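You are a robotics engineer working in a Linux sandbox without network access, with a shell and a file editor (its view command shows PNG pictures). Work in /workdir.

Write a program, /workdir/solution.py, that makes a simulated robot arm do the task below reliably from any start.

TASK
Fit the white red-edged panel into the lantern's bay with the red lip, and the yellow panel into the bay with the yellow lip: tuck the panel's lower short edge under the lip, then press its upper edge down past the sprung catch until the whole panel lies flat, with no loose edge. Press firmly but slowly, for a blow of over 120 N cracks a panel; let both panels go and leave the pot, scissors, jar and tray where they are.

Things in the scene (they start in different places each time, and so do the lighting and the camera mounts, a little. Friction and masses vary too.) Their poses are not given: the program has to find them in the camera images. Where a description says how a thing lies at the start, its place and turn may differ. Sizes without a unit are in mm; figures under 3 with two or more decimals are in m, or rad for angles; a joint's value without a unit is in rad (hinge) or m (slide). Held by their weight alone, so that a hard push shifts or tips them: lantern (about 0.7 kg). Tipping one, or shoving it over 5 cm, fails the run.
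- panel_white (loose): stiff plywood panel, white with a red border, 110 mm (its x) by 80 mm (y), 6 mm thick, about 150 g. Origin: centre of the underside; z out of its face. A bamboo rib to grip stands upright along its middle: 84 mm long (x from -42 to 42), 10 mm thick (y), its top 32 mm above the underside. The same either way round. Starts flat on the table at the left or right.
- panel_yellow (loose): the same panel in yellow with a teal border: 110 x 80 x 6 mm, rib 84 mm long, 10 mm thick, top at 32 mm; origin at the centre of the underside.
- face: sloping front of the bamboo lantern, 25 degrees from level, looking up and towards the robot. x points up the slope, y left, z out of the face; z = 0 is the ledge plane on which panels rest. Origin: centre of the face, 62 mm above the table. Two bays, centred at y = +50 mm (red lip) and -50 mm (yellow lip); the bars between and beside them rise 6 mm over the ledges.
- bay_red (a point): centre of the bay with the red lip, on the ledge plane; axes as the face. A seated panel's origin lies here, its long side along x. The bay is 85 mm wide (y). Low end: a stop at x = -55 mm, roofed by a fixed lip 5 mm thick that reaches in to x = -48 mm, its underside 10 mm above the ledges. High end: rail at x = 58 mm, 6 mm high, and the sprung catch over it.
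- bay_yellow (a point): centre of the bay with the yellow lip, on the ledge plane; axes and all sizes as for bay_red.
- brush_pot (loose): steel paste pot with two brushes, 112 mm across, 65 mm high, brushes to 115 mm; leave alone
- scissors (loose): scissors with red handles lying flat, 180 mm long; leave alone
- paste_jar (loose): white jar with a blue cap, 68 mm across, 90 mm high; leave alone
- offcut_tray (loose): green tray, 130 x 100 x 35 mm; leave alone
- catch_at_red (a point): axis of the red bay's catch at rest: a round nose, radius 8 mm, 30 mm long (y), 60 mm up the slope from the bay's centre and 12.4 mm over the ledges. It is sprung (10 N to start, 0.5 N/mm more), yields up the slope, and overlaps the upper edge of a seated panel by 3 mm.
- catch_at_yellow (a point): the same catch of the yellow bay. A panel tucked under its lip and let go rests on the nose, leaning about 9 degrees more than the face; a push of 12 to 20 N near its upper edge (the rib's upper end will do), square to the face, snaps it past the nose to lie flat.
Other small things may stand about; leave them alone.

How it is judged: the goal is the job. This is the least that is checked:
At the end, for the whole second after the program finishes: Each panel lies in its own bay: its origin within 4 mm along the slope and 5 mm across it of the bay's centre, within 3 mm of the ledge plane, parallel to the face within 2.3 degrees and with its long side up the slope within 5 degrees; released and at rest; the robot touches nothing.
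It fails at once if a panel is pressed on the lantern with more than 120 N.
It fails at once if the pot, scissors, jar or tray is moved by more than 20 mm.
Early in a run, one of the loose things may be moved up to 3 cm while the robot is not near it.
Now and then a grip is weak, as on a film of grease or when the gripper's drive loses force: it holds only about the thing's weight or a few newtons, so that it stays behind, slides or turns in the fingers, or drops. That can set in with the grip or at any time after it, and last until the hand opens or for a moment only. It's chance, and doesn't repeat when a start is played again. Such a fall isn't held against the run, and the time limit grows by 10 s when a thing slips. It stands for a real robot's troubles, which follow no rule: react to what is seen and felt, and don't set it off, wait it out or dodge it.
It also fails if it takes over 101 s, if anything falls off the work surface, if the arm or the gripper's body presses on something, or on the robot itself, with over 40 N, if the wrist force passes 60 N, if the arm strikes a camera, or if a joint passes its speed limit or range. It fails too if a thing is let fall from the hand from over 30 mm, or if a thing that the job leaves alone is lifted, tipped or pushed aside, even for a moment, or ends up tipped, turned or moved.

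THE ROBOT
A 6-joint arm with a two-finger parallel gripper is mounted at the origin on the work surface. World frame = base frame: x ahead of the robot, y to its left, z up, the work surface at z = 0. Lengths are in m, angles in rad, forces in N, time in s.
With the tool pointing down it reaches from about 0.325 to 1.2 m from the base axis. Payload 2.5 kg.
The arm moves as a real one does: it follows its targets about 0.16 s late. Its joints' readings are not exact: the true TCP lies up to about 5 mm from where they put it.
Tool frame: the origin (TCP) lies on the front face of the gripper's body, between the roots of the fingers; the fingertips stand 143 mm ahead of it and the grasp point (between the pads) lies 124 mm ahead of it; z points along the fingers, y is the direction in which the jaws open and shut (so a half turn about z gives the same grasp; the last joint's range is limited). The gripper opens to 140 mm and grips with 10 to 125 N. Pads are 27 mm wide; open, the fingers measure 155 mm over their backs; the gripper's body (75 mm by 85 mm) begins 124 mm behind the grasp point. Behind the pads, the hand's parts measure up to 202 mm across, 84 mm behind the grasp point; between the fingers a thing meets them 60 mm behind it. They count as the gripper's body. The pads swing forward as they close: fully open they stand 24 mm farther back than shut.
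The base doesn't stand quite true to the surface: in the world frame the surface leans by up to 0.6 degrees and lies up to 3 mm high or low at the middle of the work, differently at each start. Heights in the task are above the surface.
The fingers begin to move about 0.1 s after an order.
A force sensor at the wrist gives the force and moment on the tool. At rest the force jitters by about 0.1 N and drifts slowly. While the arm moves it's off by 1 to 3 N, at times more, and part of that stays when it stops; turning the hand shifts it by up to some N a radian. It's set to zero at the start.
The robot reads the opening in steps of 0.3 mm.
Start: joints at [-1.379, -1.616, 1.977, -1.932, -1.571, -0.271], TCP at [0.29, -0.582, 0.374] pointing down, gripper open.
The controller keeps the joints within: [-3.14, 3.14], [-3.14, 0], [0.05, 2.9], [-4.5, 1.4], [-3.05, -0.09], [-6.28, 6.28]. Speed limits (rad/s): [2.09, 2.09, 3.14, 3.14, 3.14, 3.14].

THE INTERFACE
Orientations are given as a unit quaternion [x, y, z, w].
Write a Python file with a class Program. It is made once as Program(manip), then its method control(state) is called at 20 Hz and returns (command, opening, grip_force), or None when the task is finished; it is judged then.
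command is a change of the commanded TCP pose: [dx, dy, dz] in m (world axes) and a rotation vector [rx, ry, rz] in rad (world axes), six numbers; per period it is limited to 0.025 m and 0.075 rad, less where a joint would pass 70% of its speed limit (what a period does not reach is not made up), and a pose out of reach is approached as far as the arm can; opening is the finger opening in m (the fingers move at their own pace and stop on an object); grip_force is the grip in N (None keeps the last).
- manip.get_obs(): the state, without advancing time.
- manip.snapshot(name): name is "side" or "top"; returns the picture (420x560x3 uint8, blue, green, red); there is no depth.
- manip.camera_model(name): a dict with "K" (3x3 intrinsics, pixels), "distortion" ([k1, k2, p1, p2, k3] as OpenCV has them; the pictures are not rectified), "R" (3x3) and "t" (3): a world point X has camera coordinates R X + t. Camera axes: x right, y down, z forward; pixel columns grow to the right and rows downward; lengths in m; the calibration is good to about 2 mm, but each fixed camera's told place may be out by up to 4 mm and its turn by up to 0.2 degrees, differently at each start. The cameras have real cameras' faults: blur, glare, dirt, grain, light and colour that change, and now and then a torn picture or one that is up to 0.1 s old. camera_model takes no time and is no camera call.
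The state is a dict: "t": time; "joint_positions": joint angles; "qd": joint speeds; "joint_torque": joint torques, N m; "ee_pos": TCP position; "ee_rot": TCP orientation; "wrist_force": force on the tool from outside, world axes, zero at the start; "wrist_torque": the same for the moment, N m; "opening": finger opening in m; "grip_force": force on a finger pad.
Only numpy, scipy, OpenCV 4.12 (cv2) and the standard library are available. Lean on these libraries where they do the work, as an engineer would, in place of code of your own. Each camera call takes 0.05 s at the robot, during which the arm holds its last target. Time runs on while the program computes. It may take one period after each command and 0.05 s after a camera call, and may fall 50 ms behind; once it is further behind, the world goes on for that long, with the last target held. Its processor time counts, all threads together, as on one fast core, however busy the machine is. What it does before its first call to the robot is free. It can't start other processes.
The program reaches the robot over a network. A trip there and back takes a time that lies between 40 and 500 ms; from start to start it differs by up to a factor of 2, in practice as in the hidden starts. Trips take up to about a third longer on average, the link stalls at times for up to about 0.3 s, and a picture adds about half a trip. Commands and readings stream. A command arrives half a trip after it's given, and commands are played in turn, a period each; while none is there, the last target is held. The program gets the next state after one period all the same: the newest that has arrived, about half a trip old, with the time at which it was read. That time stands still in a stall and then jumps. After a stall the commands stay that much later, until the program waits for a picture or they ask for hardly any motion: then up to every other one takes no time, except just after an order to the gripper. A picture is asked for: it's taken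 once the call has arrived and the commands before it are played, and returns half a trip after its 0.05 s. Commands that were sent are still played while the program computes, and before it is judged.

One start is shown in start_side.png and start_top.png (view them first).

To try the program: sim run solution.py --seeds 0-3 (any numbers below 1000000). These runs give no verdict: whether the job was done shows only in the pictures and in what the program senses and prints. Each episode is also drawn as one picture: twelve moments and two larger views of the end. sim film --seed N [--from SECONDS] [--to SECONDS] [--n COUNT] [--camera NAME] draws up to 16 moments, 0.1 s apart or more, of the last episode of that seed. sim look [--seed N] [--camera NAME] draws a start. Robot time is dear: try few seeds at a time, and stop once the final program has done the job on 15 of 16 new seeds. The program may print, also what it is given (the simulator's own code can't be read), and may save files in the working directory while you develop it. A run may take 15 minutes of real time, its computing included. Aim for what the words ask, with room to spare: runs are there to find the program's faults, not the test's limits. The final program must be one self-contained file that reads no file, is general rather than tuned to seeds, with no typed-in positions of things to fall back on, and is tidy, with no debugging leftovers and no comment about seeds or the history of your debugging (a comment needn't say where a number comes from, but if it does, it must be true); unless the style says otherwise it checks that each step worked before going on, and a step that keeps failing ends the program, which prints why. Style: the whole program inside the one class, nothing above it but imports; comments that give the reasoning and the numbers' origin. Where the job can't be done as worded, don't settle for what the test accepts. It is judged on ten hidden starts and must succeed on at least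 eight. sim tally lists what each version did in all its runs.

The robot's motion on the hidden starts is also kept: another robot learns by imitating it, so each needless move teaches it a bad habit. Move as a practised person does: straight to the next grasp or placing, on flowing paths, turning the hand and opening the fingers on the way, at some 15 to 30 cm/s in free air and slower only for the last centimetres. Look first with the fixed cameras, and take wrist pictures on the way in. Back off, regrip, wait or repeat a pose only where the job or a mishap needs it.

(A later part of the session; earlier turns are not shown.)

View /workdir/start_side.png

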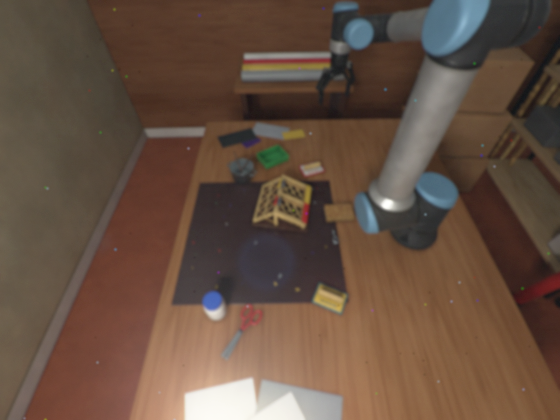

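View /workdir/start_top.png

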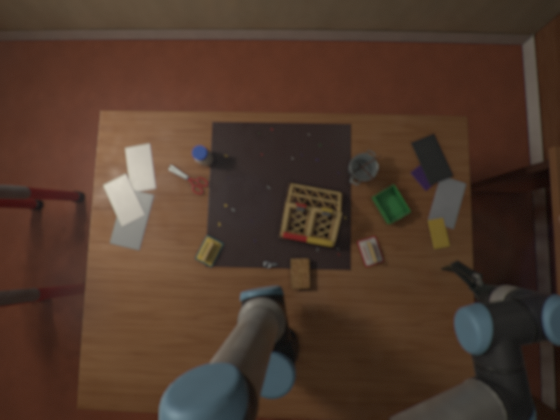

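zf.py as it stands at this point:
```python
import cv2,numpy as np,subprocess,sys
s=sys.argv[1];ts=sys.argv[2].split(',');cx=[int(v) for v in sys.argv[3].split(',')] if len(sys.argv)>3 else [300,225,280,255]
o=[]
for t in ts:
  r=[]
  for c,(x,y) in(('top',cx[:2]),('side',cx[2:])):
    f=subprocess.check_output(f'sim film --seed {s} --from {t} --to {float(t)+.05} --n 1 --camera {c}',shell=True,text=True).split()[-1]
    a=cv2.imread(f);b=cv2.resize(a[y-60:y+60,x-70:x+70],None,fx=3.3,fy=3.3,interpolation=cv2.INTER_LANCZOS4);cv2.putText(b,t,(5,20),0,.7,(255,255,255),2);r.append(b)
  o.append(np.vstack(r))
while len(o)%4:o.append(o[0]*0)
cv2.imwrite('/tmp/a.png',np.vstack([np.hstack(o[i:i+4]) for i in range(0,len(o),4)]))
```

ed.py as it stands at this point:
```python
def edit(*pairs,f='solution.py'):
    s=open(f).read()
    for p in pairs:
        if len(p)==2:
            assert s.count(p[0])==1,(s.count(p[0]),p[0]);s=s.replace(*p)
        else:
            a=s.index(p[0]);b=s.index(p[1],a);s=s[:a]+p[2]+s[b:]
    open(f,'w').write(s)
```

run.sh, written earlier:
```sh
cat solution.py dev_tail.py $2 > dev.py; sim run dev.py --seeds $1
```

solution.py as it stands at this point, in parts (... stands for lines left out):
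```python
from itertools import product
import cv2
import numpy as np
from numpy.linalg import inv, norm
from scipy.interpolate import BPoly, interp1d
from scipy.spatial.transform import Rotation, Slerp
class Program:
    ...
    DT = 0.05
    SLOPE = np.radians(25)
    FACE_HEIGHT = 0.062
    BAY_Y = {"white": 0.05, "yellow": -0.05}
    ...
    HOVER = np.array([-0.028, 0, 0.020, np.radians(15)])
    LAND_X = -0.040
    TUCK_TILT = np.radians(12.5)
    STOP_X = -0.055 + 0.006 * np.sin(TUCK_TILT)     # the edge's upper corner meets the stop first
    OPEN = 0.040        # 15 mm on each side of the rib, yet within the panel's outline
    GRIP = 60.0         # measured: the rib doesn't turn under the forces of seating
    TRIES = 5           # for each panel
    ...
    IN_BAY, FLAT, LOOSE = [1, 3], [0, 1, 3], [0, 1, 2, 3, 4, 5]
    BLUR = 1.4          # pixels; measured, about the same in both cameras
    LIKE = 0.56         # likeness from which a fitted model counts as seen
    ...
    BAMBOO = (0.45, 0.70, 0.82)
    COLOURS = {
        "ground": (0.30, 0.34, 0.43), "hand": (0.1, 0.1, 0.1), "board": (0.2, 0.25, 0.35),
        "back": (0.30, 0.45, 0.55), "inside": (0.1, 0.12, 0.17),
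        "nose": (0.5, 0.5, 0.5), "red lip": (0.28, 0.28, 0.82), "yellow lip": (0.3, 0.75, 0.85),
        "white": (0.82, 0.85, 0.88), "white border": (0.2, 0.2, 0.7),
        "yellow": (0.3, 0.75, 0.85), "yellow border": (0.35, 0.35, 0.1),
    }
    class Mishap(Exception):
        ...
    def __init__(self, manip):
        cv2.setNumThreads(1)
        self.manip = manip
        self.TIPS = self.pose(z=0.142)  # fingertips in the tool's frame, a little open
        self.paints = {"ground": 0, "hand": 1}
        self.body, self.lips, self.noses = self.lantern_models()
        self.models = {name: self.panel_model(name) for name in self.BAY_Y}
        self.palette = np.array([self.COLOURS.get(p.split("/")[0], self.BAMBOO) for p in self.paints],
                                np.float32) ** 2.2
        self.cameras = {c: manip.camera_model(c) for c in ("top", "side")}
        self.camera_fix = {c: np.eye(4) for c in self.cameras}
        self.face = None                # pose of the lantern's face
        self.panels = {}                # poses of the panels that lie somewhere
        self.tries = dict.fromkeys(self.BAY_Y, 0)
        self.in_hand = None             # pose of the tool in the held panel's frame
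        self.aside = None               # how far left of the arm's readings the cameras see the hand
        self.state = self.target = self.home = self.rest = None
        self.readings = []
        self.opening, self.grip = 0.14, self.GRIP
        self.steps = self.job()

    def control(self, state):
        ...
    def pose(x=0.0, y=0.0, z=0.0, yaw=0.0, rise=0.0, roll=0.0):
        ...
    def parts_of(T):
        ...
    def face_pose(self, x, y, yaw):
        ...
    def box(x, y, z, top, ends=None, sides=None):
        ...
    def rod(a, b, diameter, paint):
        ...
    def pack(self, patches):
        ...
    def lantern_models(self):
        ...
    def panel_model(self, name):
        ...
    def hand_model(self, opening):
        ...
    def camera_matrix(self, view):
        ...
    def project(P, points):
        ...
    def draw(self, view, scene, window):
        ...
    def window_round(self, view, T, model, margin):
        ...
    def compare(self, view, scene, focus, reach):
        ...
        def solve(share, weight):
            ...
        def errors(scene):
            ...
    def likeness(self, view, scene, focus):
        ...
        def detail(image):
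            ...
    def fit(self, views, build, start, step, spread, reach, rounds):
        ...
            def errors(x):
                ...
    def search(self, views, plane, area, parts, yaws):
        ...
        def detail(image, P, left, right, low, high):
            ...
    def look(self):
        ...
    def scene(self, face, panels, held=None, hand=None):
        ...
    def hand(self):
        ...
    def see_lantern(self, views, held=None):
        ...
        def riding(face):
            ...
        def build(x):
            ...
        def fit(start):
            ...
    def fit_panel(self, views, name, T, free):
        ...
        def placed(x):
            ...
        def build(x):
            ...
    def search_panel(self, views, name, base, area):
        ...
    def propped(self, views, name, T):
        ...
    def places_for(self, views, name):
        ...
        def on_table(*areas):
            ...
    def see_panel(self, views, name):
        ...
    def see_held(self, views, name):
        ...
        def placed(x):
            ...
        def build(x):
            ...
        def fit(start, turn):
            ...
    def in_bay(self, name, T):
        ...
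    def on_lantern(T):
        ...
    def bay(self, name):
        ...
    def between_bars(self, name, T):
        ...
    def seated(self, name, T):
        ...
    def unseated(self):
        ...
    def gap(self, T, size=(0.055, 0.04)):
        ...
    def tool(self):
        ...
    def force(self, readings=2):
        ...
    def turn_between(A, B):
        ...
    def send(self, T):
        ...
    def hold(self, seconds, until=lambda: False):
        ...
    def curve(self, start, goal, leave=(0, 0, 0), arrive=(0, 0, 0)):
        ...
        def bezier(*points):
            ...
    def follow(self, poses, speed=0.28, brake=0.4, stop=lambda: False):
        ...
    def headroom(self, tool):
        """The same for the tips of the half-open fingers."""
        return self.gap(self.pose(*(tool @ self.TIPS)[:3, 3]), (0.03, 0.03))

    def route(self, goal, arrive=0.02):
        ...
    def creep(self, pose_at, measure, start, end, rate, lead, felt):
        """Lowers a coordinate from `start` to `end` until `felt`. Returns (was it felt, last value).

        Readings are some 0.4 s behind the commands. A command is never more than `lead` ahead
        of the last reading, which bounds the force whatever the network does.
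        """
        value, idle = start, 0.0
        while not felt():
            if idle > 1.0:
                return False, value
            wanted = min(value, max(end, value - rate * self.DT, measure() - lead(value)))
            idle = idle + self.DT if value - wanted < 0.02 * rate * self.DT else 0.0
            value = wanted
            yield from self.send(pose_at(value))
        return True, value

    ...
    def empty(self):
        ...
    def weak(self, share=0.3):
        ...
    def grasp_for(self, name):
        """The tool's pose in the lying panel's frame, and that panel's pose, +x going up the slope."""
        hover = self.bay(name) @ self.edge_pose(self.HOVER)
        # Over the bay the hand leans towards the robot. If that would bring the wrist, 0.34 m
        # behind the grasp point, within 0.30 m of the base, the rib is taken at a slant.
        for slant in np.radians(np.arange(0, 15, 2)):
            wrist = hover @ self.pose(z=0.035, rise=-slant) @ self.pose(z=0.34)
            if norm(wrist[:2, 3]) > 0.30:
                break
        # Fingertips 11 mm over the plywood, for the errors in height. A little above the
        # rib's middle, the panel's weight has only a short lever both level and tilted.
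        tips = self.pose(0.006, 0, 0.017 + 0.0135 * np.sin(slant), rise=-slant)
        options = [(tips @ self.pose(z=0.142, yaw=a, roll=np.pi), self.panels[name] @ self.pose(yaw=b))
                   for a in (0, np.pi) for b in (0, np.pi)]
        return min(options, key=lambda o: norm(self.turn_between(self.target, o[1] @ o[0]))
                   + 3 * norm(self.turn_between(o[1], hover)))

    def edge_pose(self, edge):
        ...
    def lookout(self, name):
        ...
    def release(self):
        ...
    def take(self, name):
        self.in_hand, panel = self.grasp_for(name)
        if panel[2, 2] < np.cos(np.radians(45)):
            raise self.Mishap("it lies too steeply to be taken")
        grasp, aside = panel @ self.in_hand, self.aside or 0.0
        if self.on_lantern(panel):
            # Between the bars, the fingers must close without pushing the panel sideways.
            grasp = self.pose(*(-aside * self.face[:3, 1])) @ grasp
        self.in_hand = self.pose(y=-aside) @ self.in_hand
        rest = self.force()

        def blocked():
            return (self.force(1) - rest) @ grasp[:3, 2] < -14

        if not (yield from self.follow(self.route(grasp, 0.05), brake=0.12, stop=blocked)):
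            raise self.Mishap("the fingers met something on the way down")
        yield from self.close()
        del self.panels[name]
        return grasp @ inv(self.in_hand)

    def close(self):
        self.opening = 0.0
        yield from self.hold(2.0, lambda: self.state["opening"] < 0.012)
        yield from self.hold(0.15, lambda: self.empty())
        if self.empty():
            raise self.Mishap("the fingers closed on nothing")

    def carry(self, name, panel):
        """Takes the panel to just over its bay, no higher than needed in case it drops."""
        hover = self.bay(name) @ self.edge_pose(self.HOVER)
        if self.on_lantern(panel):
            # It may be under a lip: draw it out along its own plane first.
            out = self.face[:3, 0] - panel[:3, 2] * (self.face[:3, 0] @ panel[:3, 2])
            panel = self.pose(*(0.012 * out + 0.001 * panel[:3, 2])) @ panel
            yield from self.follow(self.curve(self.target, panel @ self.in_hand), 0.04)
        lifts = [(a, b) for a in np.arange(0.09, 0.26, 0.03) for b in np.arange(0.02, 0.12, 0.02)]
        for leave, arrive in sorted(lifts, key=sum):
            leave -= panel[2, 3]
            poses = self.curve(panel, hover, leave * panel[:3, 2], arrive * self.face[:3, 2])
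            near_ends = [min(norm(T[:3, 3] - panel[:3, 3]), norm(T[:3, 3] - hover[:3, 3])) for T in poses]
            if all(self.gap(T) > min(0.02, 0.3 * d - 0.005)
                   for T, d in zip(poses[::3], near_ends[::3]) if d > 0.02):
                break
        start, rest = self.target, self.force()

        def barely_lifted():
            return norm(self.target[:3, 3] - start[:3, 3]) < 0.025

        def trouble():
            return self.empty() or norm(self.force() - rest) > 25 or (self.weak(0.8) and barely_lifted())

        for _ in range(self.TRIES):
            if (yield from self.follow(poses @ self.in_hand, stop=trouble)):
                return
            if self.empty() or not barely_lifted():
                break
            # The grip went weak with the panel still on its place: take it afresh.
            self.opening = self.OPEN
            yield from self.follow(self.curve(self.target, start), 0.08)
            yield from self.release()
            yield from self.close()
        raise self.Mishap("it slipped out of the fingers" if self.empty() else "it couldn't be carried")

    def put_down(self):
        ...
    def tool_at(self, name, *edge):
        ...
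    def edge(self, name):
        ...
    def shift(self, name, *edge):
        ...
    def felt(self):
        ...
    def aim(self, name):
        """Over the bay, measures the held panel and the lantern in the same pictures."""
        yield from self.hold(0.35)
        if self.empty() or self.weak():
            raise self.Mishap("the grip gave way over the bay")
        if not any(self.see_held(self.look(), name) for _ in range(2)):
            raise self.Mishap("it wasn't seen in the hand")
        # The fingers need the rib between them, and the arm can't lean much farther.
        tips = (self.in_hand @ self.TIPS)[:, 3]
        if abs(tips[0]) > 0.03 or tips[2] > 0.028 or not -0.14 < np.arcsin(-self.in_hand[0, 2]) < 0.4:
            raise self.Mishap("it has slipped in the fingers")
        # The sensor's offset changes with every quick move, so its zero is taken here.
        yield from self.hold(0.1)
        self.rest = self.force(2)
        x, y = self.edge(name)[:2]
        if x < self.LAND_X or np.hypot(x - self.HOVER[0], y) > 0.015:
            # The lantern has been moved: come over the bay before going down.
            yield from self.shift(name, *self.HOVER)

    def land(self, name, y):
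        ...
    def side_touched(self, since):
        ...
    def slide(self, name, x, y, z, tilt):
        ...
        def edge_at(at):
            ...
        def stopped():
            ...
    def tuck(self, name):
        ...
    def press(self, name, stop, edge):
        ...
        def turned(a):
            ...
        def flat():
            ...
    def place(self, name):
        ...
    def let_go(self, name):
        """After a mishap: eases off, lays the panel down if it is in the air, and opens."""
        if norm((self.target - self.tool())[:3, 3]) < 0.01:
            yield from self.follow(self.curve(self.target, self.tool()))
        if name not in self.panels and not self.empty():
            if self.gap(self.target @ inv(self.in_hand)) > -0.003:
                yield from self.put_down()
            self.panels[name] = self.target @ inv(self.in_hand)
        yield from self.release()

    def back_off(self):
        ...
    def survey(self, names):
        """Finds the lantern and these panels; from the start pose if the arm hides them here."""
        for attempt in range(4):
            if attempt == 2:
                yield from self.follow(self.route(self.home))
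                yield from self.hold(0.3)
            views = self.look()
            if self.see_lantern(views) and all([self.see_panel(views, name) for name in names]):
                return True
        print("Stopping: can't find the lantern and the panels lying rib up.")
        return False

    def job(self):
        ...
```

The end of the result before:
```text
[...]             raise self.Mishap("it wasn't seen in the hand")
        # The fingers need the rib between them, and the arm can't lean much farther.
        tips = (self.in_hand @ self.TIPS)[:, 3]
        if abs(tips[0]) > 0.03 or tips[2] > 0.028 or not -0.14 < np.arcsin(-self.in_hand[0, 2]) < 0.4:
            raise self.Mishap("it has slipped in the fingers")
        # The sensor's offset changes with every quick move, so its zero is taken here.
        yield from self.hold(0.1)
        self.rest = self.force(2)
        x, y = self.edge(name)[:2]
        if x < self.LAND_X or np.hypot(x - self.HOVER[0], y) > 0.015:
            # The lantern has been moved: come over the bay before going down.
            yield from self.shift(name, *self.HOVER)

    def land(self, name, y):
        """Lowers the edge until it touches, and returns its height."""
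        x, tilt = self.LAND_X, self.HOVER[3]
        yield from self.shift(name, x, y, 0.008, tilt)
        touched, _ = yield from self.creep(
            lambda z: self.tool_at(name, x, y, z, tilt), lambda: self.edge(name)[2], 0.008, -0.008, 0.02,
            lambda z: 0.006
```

```bash
cd /workdir; python3 zf.py 14 23,23.3,23.6,37 300,225,280,250
```

View /tmp/a.png

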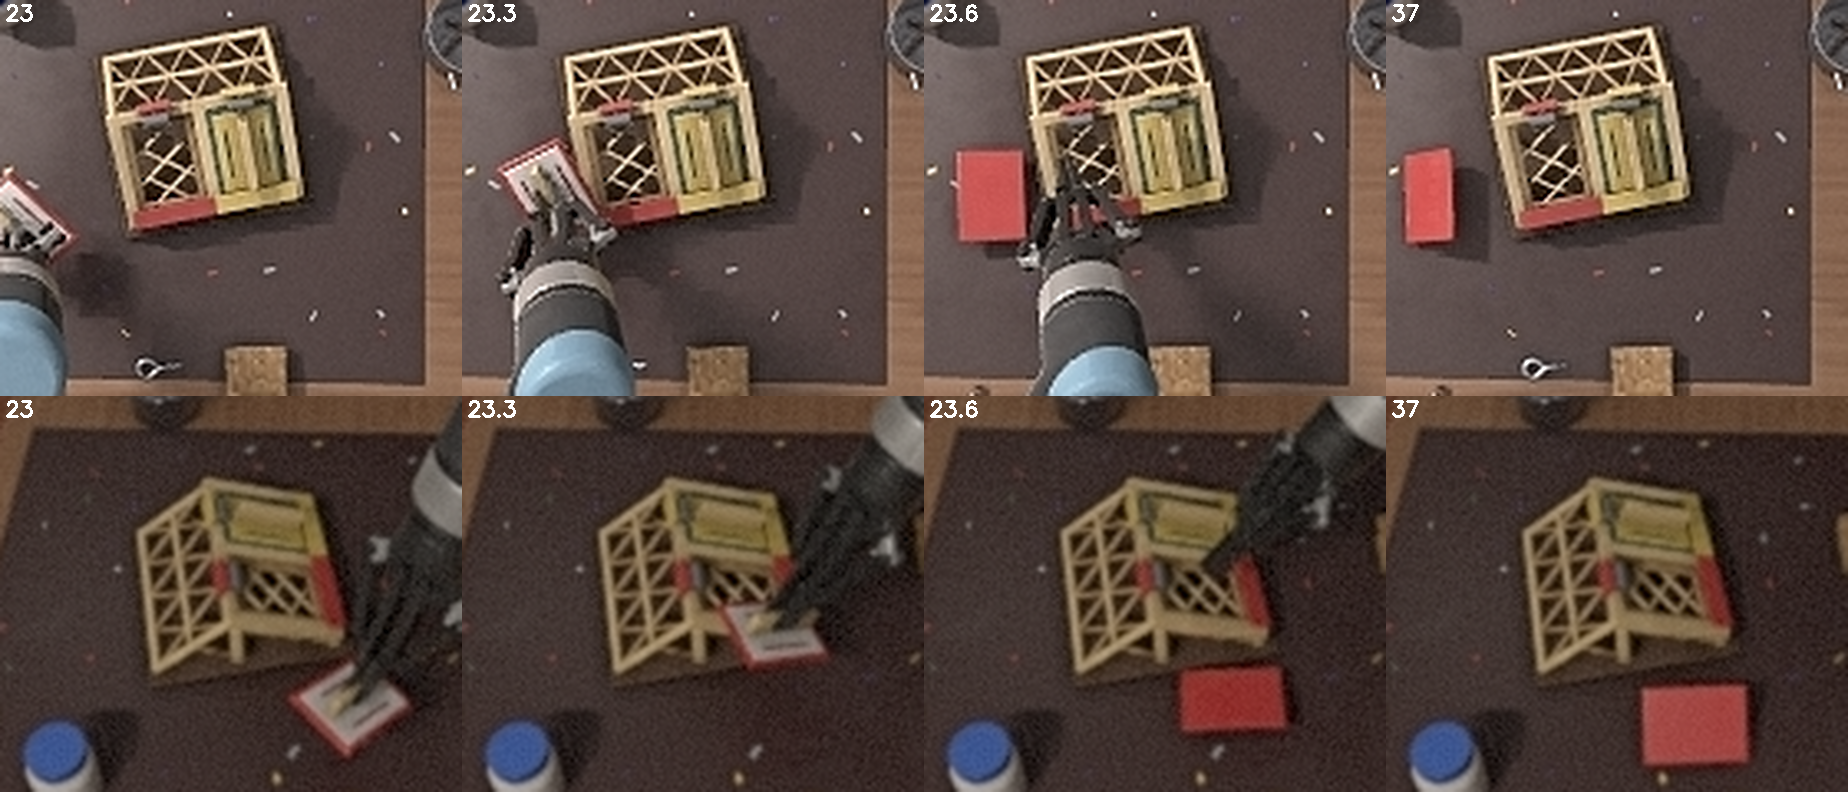

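```bash
cd /workdir; cat > e13.py <<'E'
from ed import edit
edit(
("        yield from self.hold(0.15, lambda: self.empty())\n","        yield from self.hold(0.3, lambda: self.empty() or not self.weak(0.8))\n"),
("if idle > 1.0:","if idle > 1.5:"),
("        yield from self.hold(0.35)\n","        yield from self.hold(1.5, lambda: norm((self.tool() - self.target)[:3, 3]) < 0.002)\n"),
("        if norm((self.target - self.tool())[:3, 3]) < 0.01:\n","        if name in self.panels or not self.empty():\n"),
('''        if self.on_lantern(panel):
            # It may be under a lip: draw it out along its own plane first.
''','''        x, _, z = self.in_bay(name, panel)[:3]
        if self.on_lantern(panel) and -0.065 < x < -0.044 and abs(z) < 0.008:
            # It may be under a lip: draw it out along its own plane first.
'''),
("            if attempt == 2:\n","            if attempt == 2 and self.target is not self.home:\n"),
("        self.TIPS = self.pose(z=0.142)  # fingertips in the tool's frame, a little open\n","        self.tips = self.pose(z=0.142)  # fingertips in the tool's frame, a little open\n"),
('''for the errors in height. A little above the
        # rib's middle, the panel's weight has only a short lever both level and tilted.''','''for the errors in height. Held 6 mm from the rib's
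        # middle towards its upper end, the weight has only a short lever both level and tilted.'''),
("The same for the tips of the half-open fingers.","The height of the half-open fingers' tips over the table or the lantern's hull."),
)
s=open('solution.py').read().replace('self.TIPS','self.tips');open('solution.py','w').write(s)
E
python3 e13.py; awk 'length>115' solution.py; sh run.sh 20-23 | grep -v 'lantern True' | cut -c1-200
```

```text
seed 20: ran (36.51 s, 3.57 s of it while the program computed)
  peaks (forces smoothed over 0.04 s; joint_speed as a share of its limit): {'wrist_N': 15.68, 'joint_speed': 0.48}
  printed:
    0.7    white [460.7 321.2   0.  133.4  -0.    0. ] [[0.91, 0.91]]
    0.7    yellow [ 445.8 -375.5    0.    91.6   -0.     0. ] [[0.86, 0.79]]
    4.0    yellow [ 446.2 -375.5    0.    91.7   -0.     0. ] [[0.87, 0.82]]
    9.4 held yellow True [-7.  -4.3  1.9 -0.1  0.1  0. ] [[0.88, 0.94], [0.89, 0.94]]
    12.2     creep True cmd -1.3 meas 0.5
    13.9     creep True cmd -56.1 meas -54.3
    17.0     creep True cmd -1.4 meas -0.3
    19.9    yellow [-55.    0.3  -0.    1.4  -0.    0. ] [[0.88, 0.0], [0.82, 0.0], [0.89, 0.0], [0.75, 0.0]]
    19.9    white [459.8 321.1   0.  133.8  -0.    0. ] [[0.6, 0.91]]
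    25.1 held white True [-4.1 -0.7 -2.6 -0.1  0.1  0.1] [[0.92, 0.92], [0.92, 0.92]]
    27.4     creep True cmd -2.3 meas -0.3
    29.0     creep True cmd -55.5 meas -53.6
    32.2     creep True cmd -1.4 meas -0.2
    34.6    white [-55.   -0.2  -0.    0.   -0.    0. ] [[0.85, 0.9], [0.73, 0.5], [0.74, 0.37], [0.7, 0.35]]
    Both panels are seated.
    /workdir/logs/1799218997742058766.pkl
seed 21: ran (32.67 s, 3.21 s of it while the program computed)
  peaks (forces smoothed over 0.04 s; joint_speed as a share of its limit): {'wrist_N': 14.5, 'joint_speed': 0.36}
  printed:
    0.5    white [444.2 304.3   0.   43.   -0.    0. ] [[0.84, 0.89]]
    0.5    yellow [ 378.1 -253.7    0.   109.2   -0.     0. ] [[0.89, 0.81]]
    3.6    yellow [ 377.9 -253.7    0.   109.3   -0.     0. ] [[0.9, 0.84]]
    8.2 held yellow True [-2.1 -0.4  1.5 -0.1  0.1  0. ] [[0.92, 0.84], [0.92, 0.84]]
    10.4     creep True cmd -3.2 meas -1.2
    11.9     creep True cmd -55.3 meas -53.6
    14.6     creep True cmd -1.6 meas -0.5
    17.6    yellow [-55.    1.5  -0.    0.4  -0.    0. ] [[0.9, 0.68], [0.82, 0.53], [0.87, 0.56], [0.79, 0.46]]
    17.6    white [443.5 303.3   0.   43.6  -0.    0. ] [[0.82, 0.89]]
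    22.9 held white True [-1.4  0.6  0.2 -0.1  0.   0.1] [[0.93, 0.92], [0.93, 0.92]]
    25.0     creep True cmd -1.9 meas 0.1
    26.4     creep True cmd -54.7 meas -52.8
    28.9     creep True cmd -1.1 meas 0.1
    30.8    white [-55.   -0.5  -0.    0.4  -0.   -0. ] [[0.91, 0.94], [0.82, 0.57], [0.85, 0.46], [0.78, 0.32]]
    Both panels are seated.
    /workdir/logs/1799218997875425772.pkl
seed 22: ran (38.01 s, 4.83 s of it while the program computed)
  peaks (forces smoothed over 0.04 s; joint_speed as a share of its limit): {'wrist_N': 15.9, 'joint_speed': 0.51}
  printed:
    0.5    white [501.4 383.7   0.   -7.2  -0.    0. ] [[0.76, 0.87]]
    0.5    yellow [ 419.7 -411.7    0.   121.7   -0.     0. ] [[0.84, 0.65]]
    3.8    yellow [ 419.9 -411.2    0.   121.4   -0.     0. ] [[0.84, 0.65]]
    9.0 held yellow True [-4.4 -3.5 -1.  -0.1 -0.  -0. ] [[0.91, 0.89], [0.91, 0.89]]
    12.3     creep True cmd -6.3 meas -4.3
    14.2     creep True cmd -57.5 meas -55.7
    16.7     creep True cmd -0.4 meas 0.7
    20.4    yellow [-55.    1.1  -0.    0.3  -0.   -0. ] [[0.9, 0.55], [0.83, 0.27], [0.86, 0.33], [0.76, 0.43]]
    20.4    white [491.1 396.2   0.   -7.2  -0.    0. ] [[-0.05, -0.08], [-0.01, 0.88], [0.88]]
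    27.3 held white True [-4.5  0.5 -2.6 -0.1 -0.1  0.1] [[0.87, 0.74], [0.88, 0.73]]
    30.1     creep True cmd -5.6 meas -3.7
    31.7     creep True cmd -56.4 meas -54.5
    34.1     creep True cmd -0.5 meas 0.6
    36.1    white [-55.   -1.6   0.    1.   -0.    0. ] [[0.86, 0.81], [0.76, 0.3], [0.79, 0.31], [0.75, 0.27]]
    Both panels are seated.
    /workdir/logs/1799218997742397961.pkl
seed 23: ran (33.87 s, 3.31 s of it while the program computed)
  peaks (forces smoothed over 0.04 s; joint_speed as a share of its limit): {'wrist_N': 13.77, 'joint_speed': 0.36}
  printed:
    0.5    white [ 372.2 -387.9    0.   148.3   -0.     0. ] [[0.91, 0.84]]
    0.5    yellow [490.2 307.5   0.   50.3  -0.    0. ] [[0.8, 0.73]]
    3.3    white [ 372.2 -387.8    0.   148.4   -0.     0. ] [[0.9, 0.83]]
    8.5 held white True [-2.  -6.3 -0.1 -0.1  0.3 -0. ] [[0.92, 0.89], [0.92, 0.9]]
    10.8     creep True cmd -3.3 meas -1.4
    12.4     creep True cmd -56.5 meas -54.6
    15.4     creep True cmd -1.3 meas -0.2
    18.1    white [-55.   -0.5  -0.    0.1  -0.   -0. ] [[0.94, 0.89], [0.9, 0.64], [0.84, 0.5], [0.69, 0.38]]
    18.1    yellow [477.2 298.2   0.   50.4  -0.    0. ] [[0.41, 0.24], [0.55, 0.89]]
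    23.6 held yellow True [ 0.5  0.1 -3.1 -0.3  0.  -0.1] [[0.87, 0.86], [0.86, 0.87]]
    25.9     creep True cmd -3.4 meas -1.4
    27.5     creep True cmd -56.0 meas -54.3
    30.0     creep True cmd -1.1 meas 0.0
    31.9    yellow [-55.    1.9   0.   -0.9  -0.    0. ] [[0.92, 0.74], [0.9, 0.76], [0.92, 0.73], [0.75, 0.49]]
    Both panels are seated.
    /workdir/logs/1799218997828596449.pkl
seed 20 drawn, picture: /workdir/pics/film_36_20.png
seed 21 drawn, picture: /workdir/pics/film_36_21.png
seed 22 drawn, picture: /workdir/pics/film_36_22.png
seed 23 drawn, picture: /workdir/pics/film_36_23.png
4 run
```

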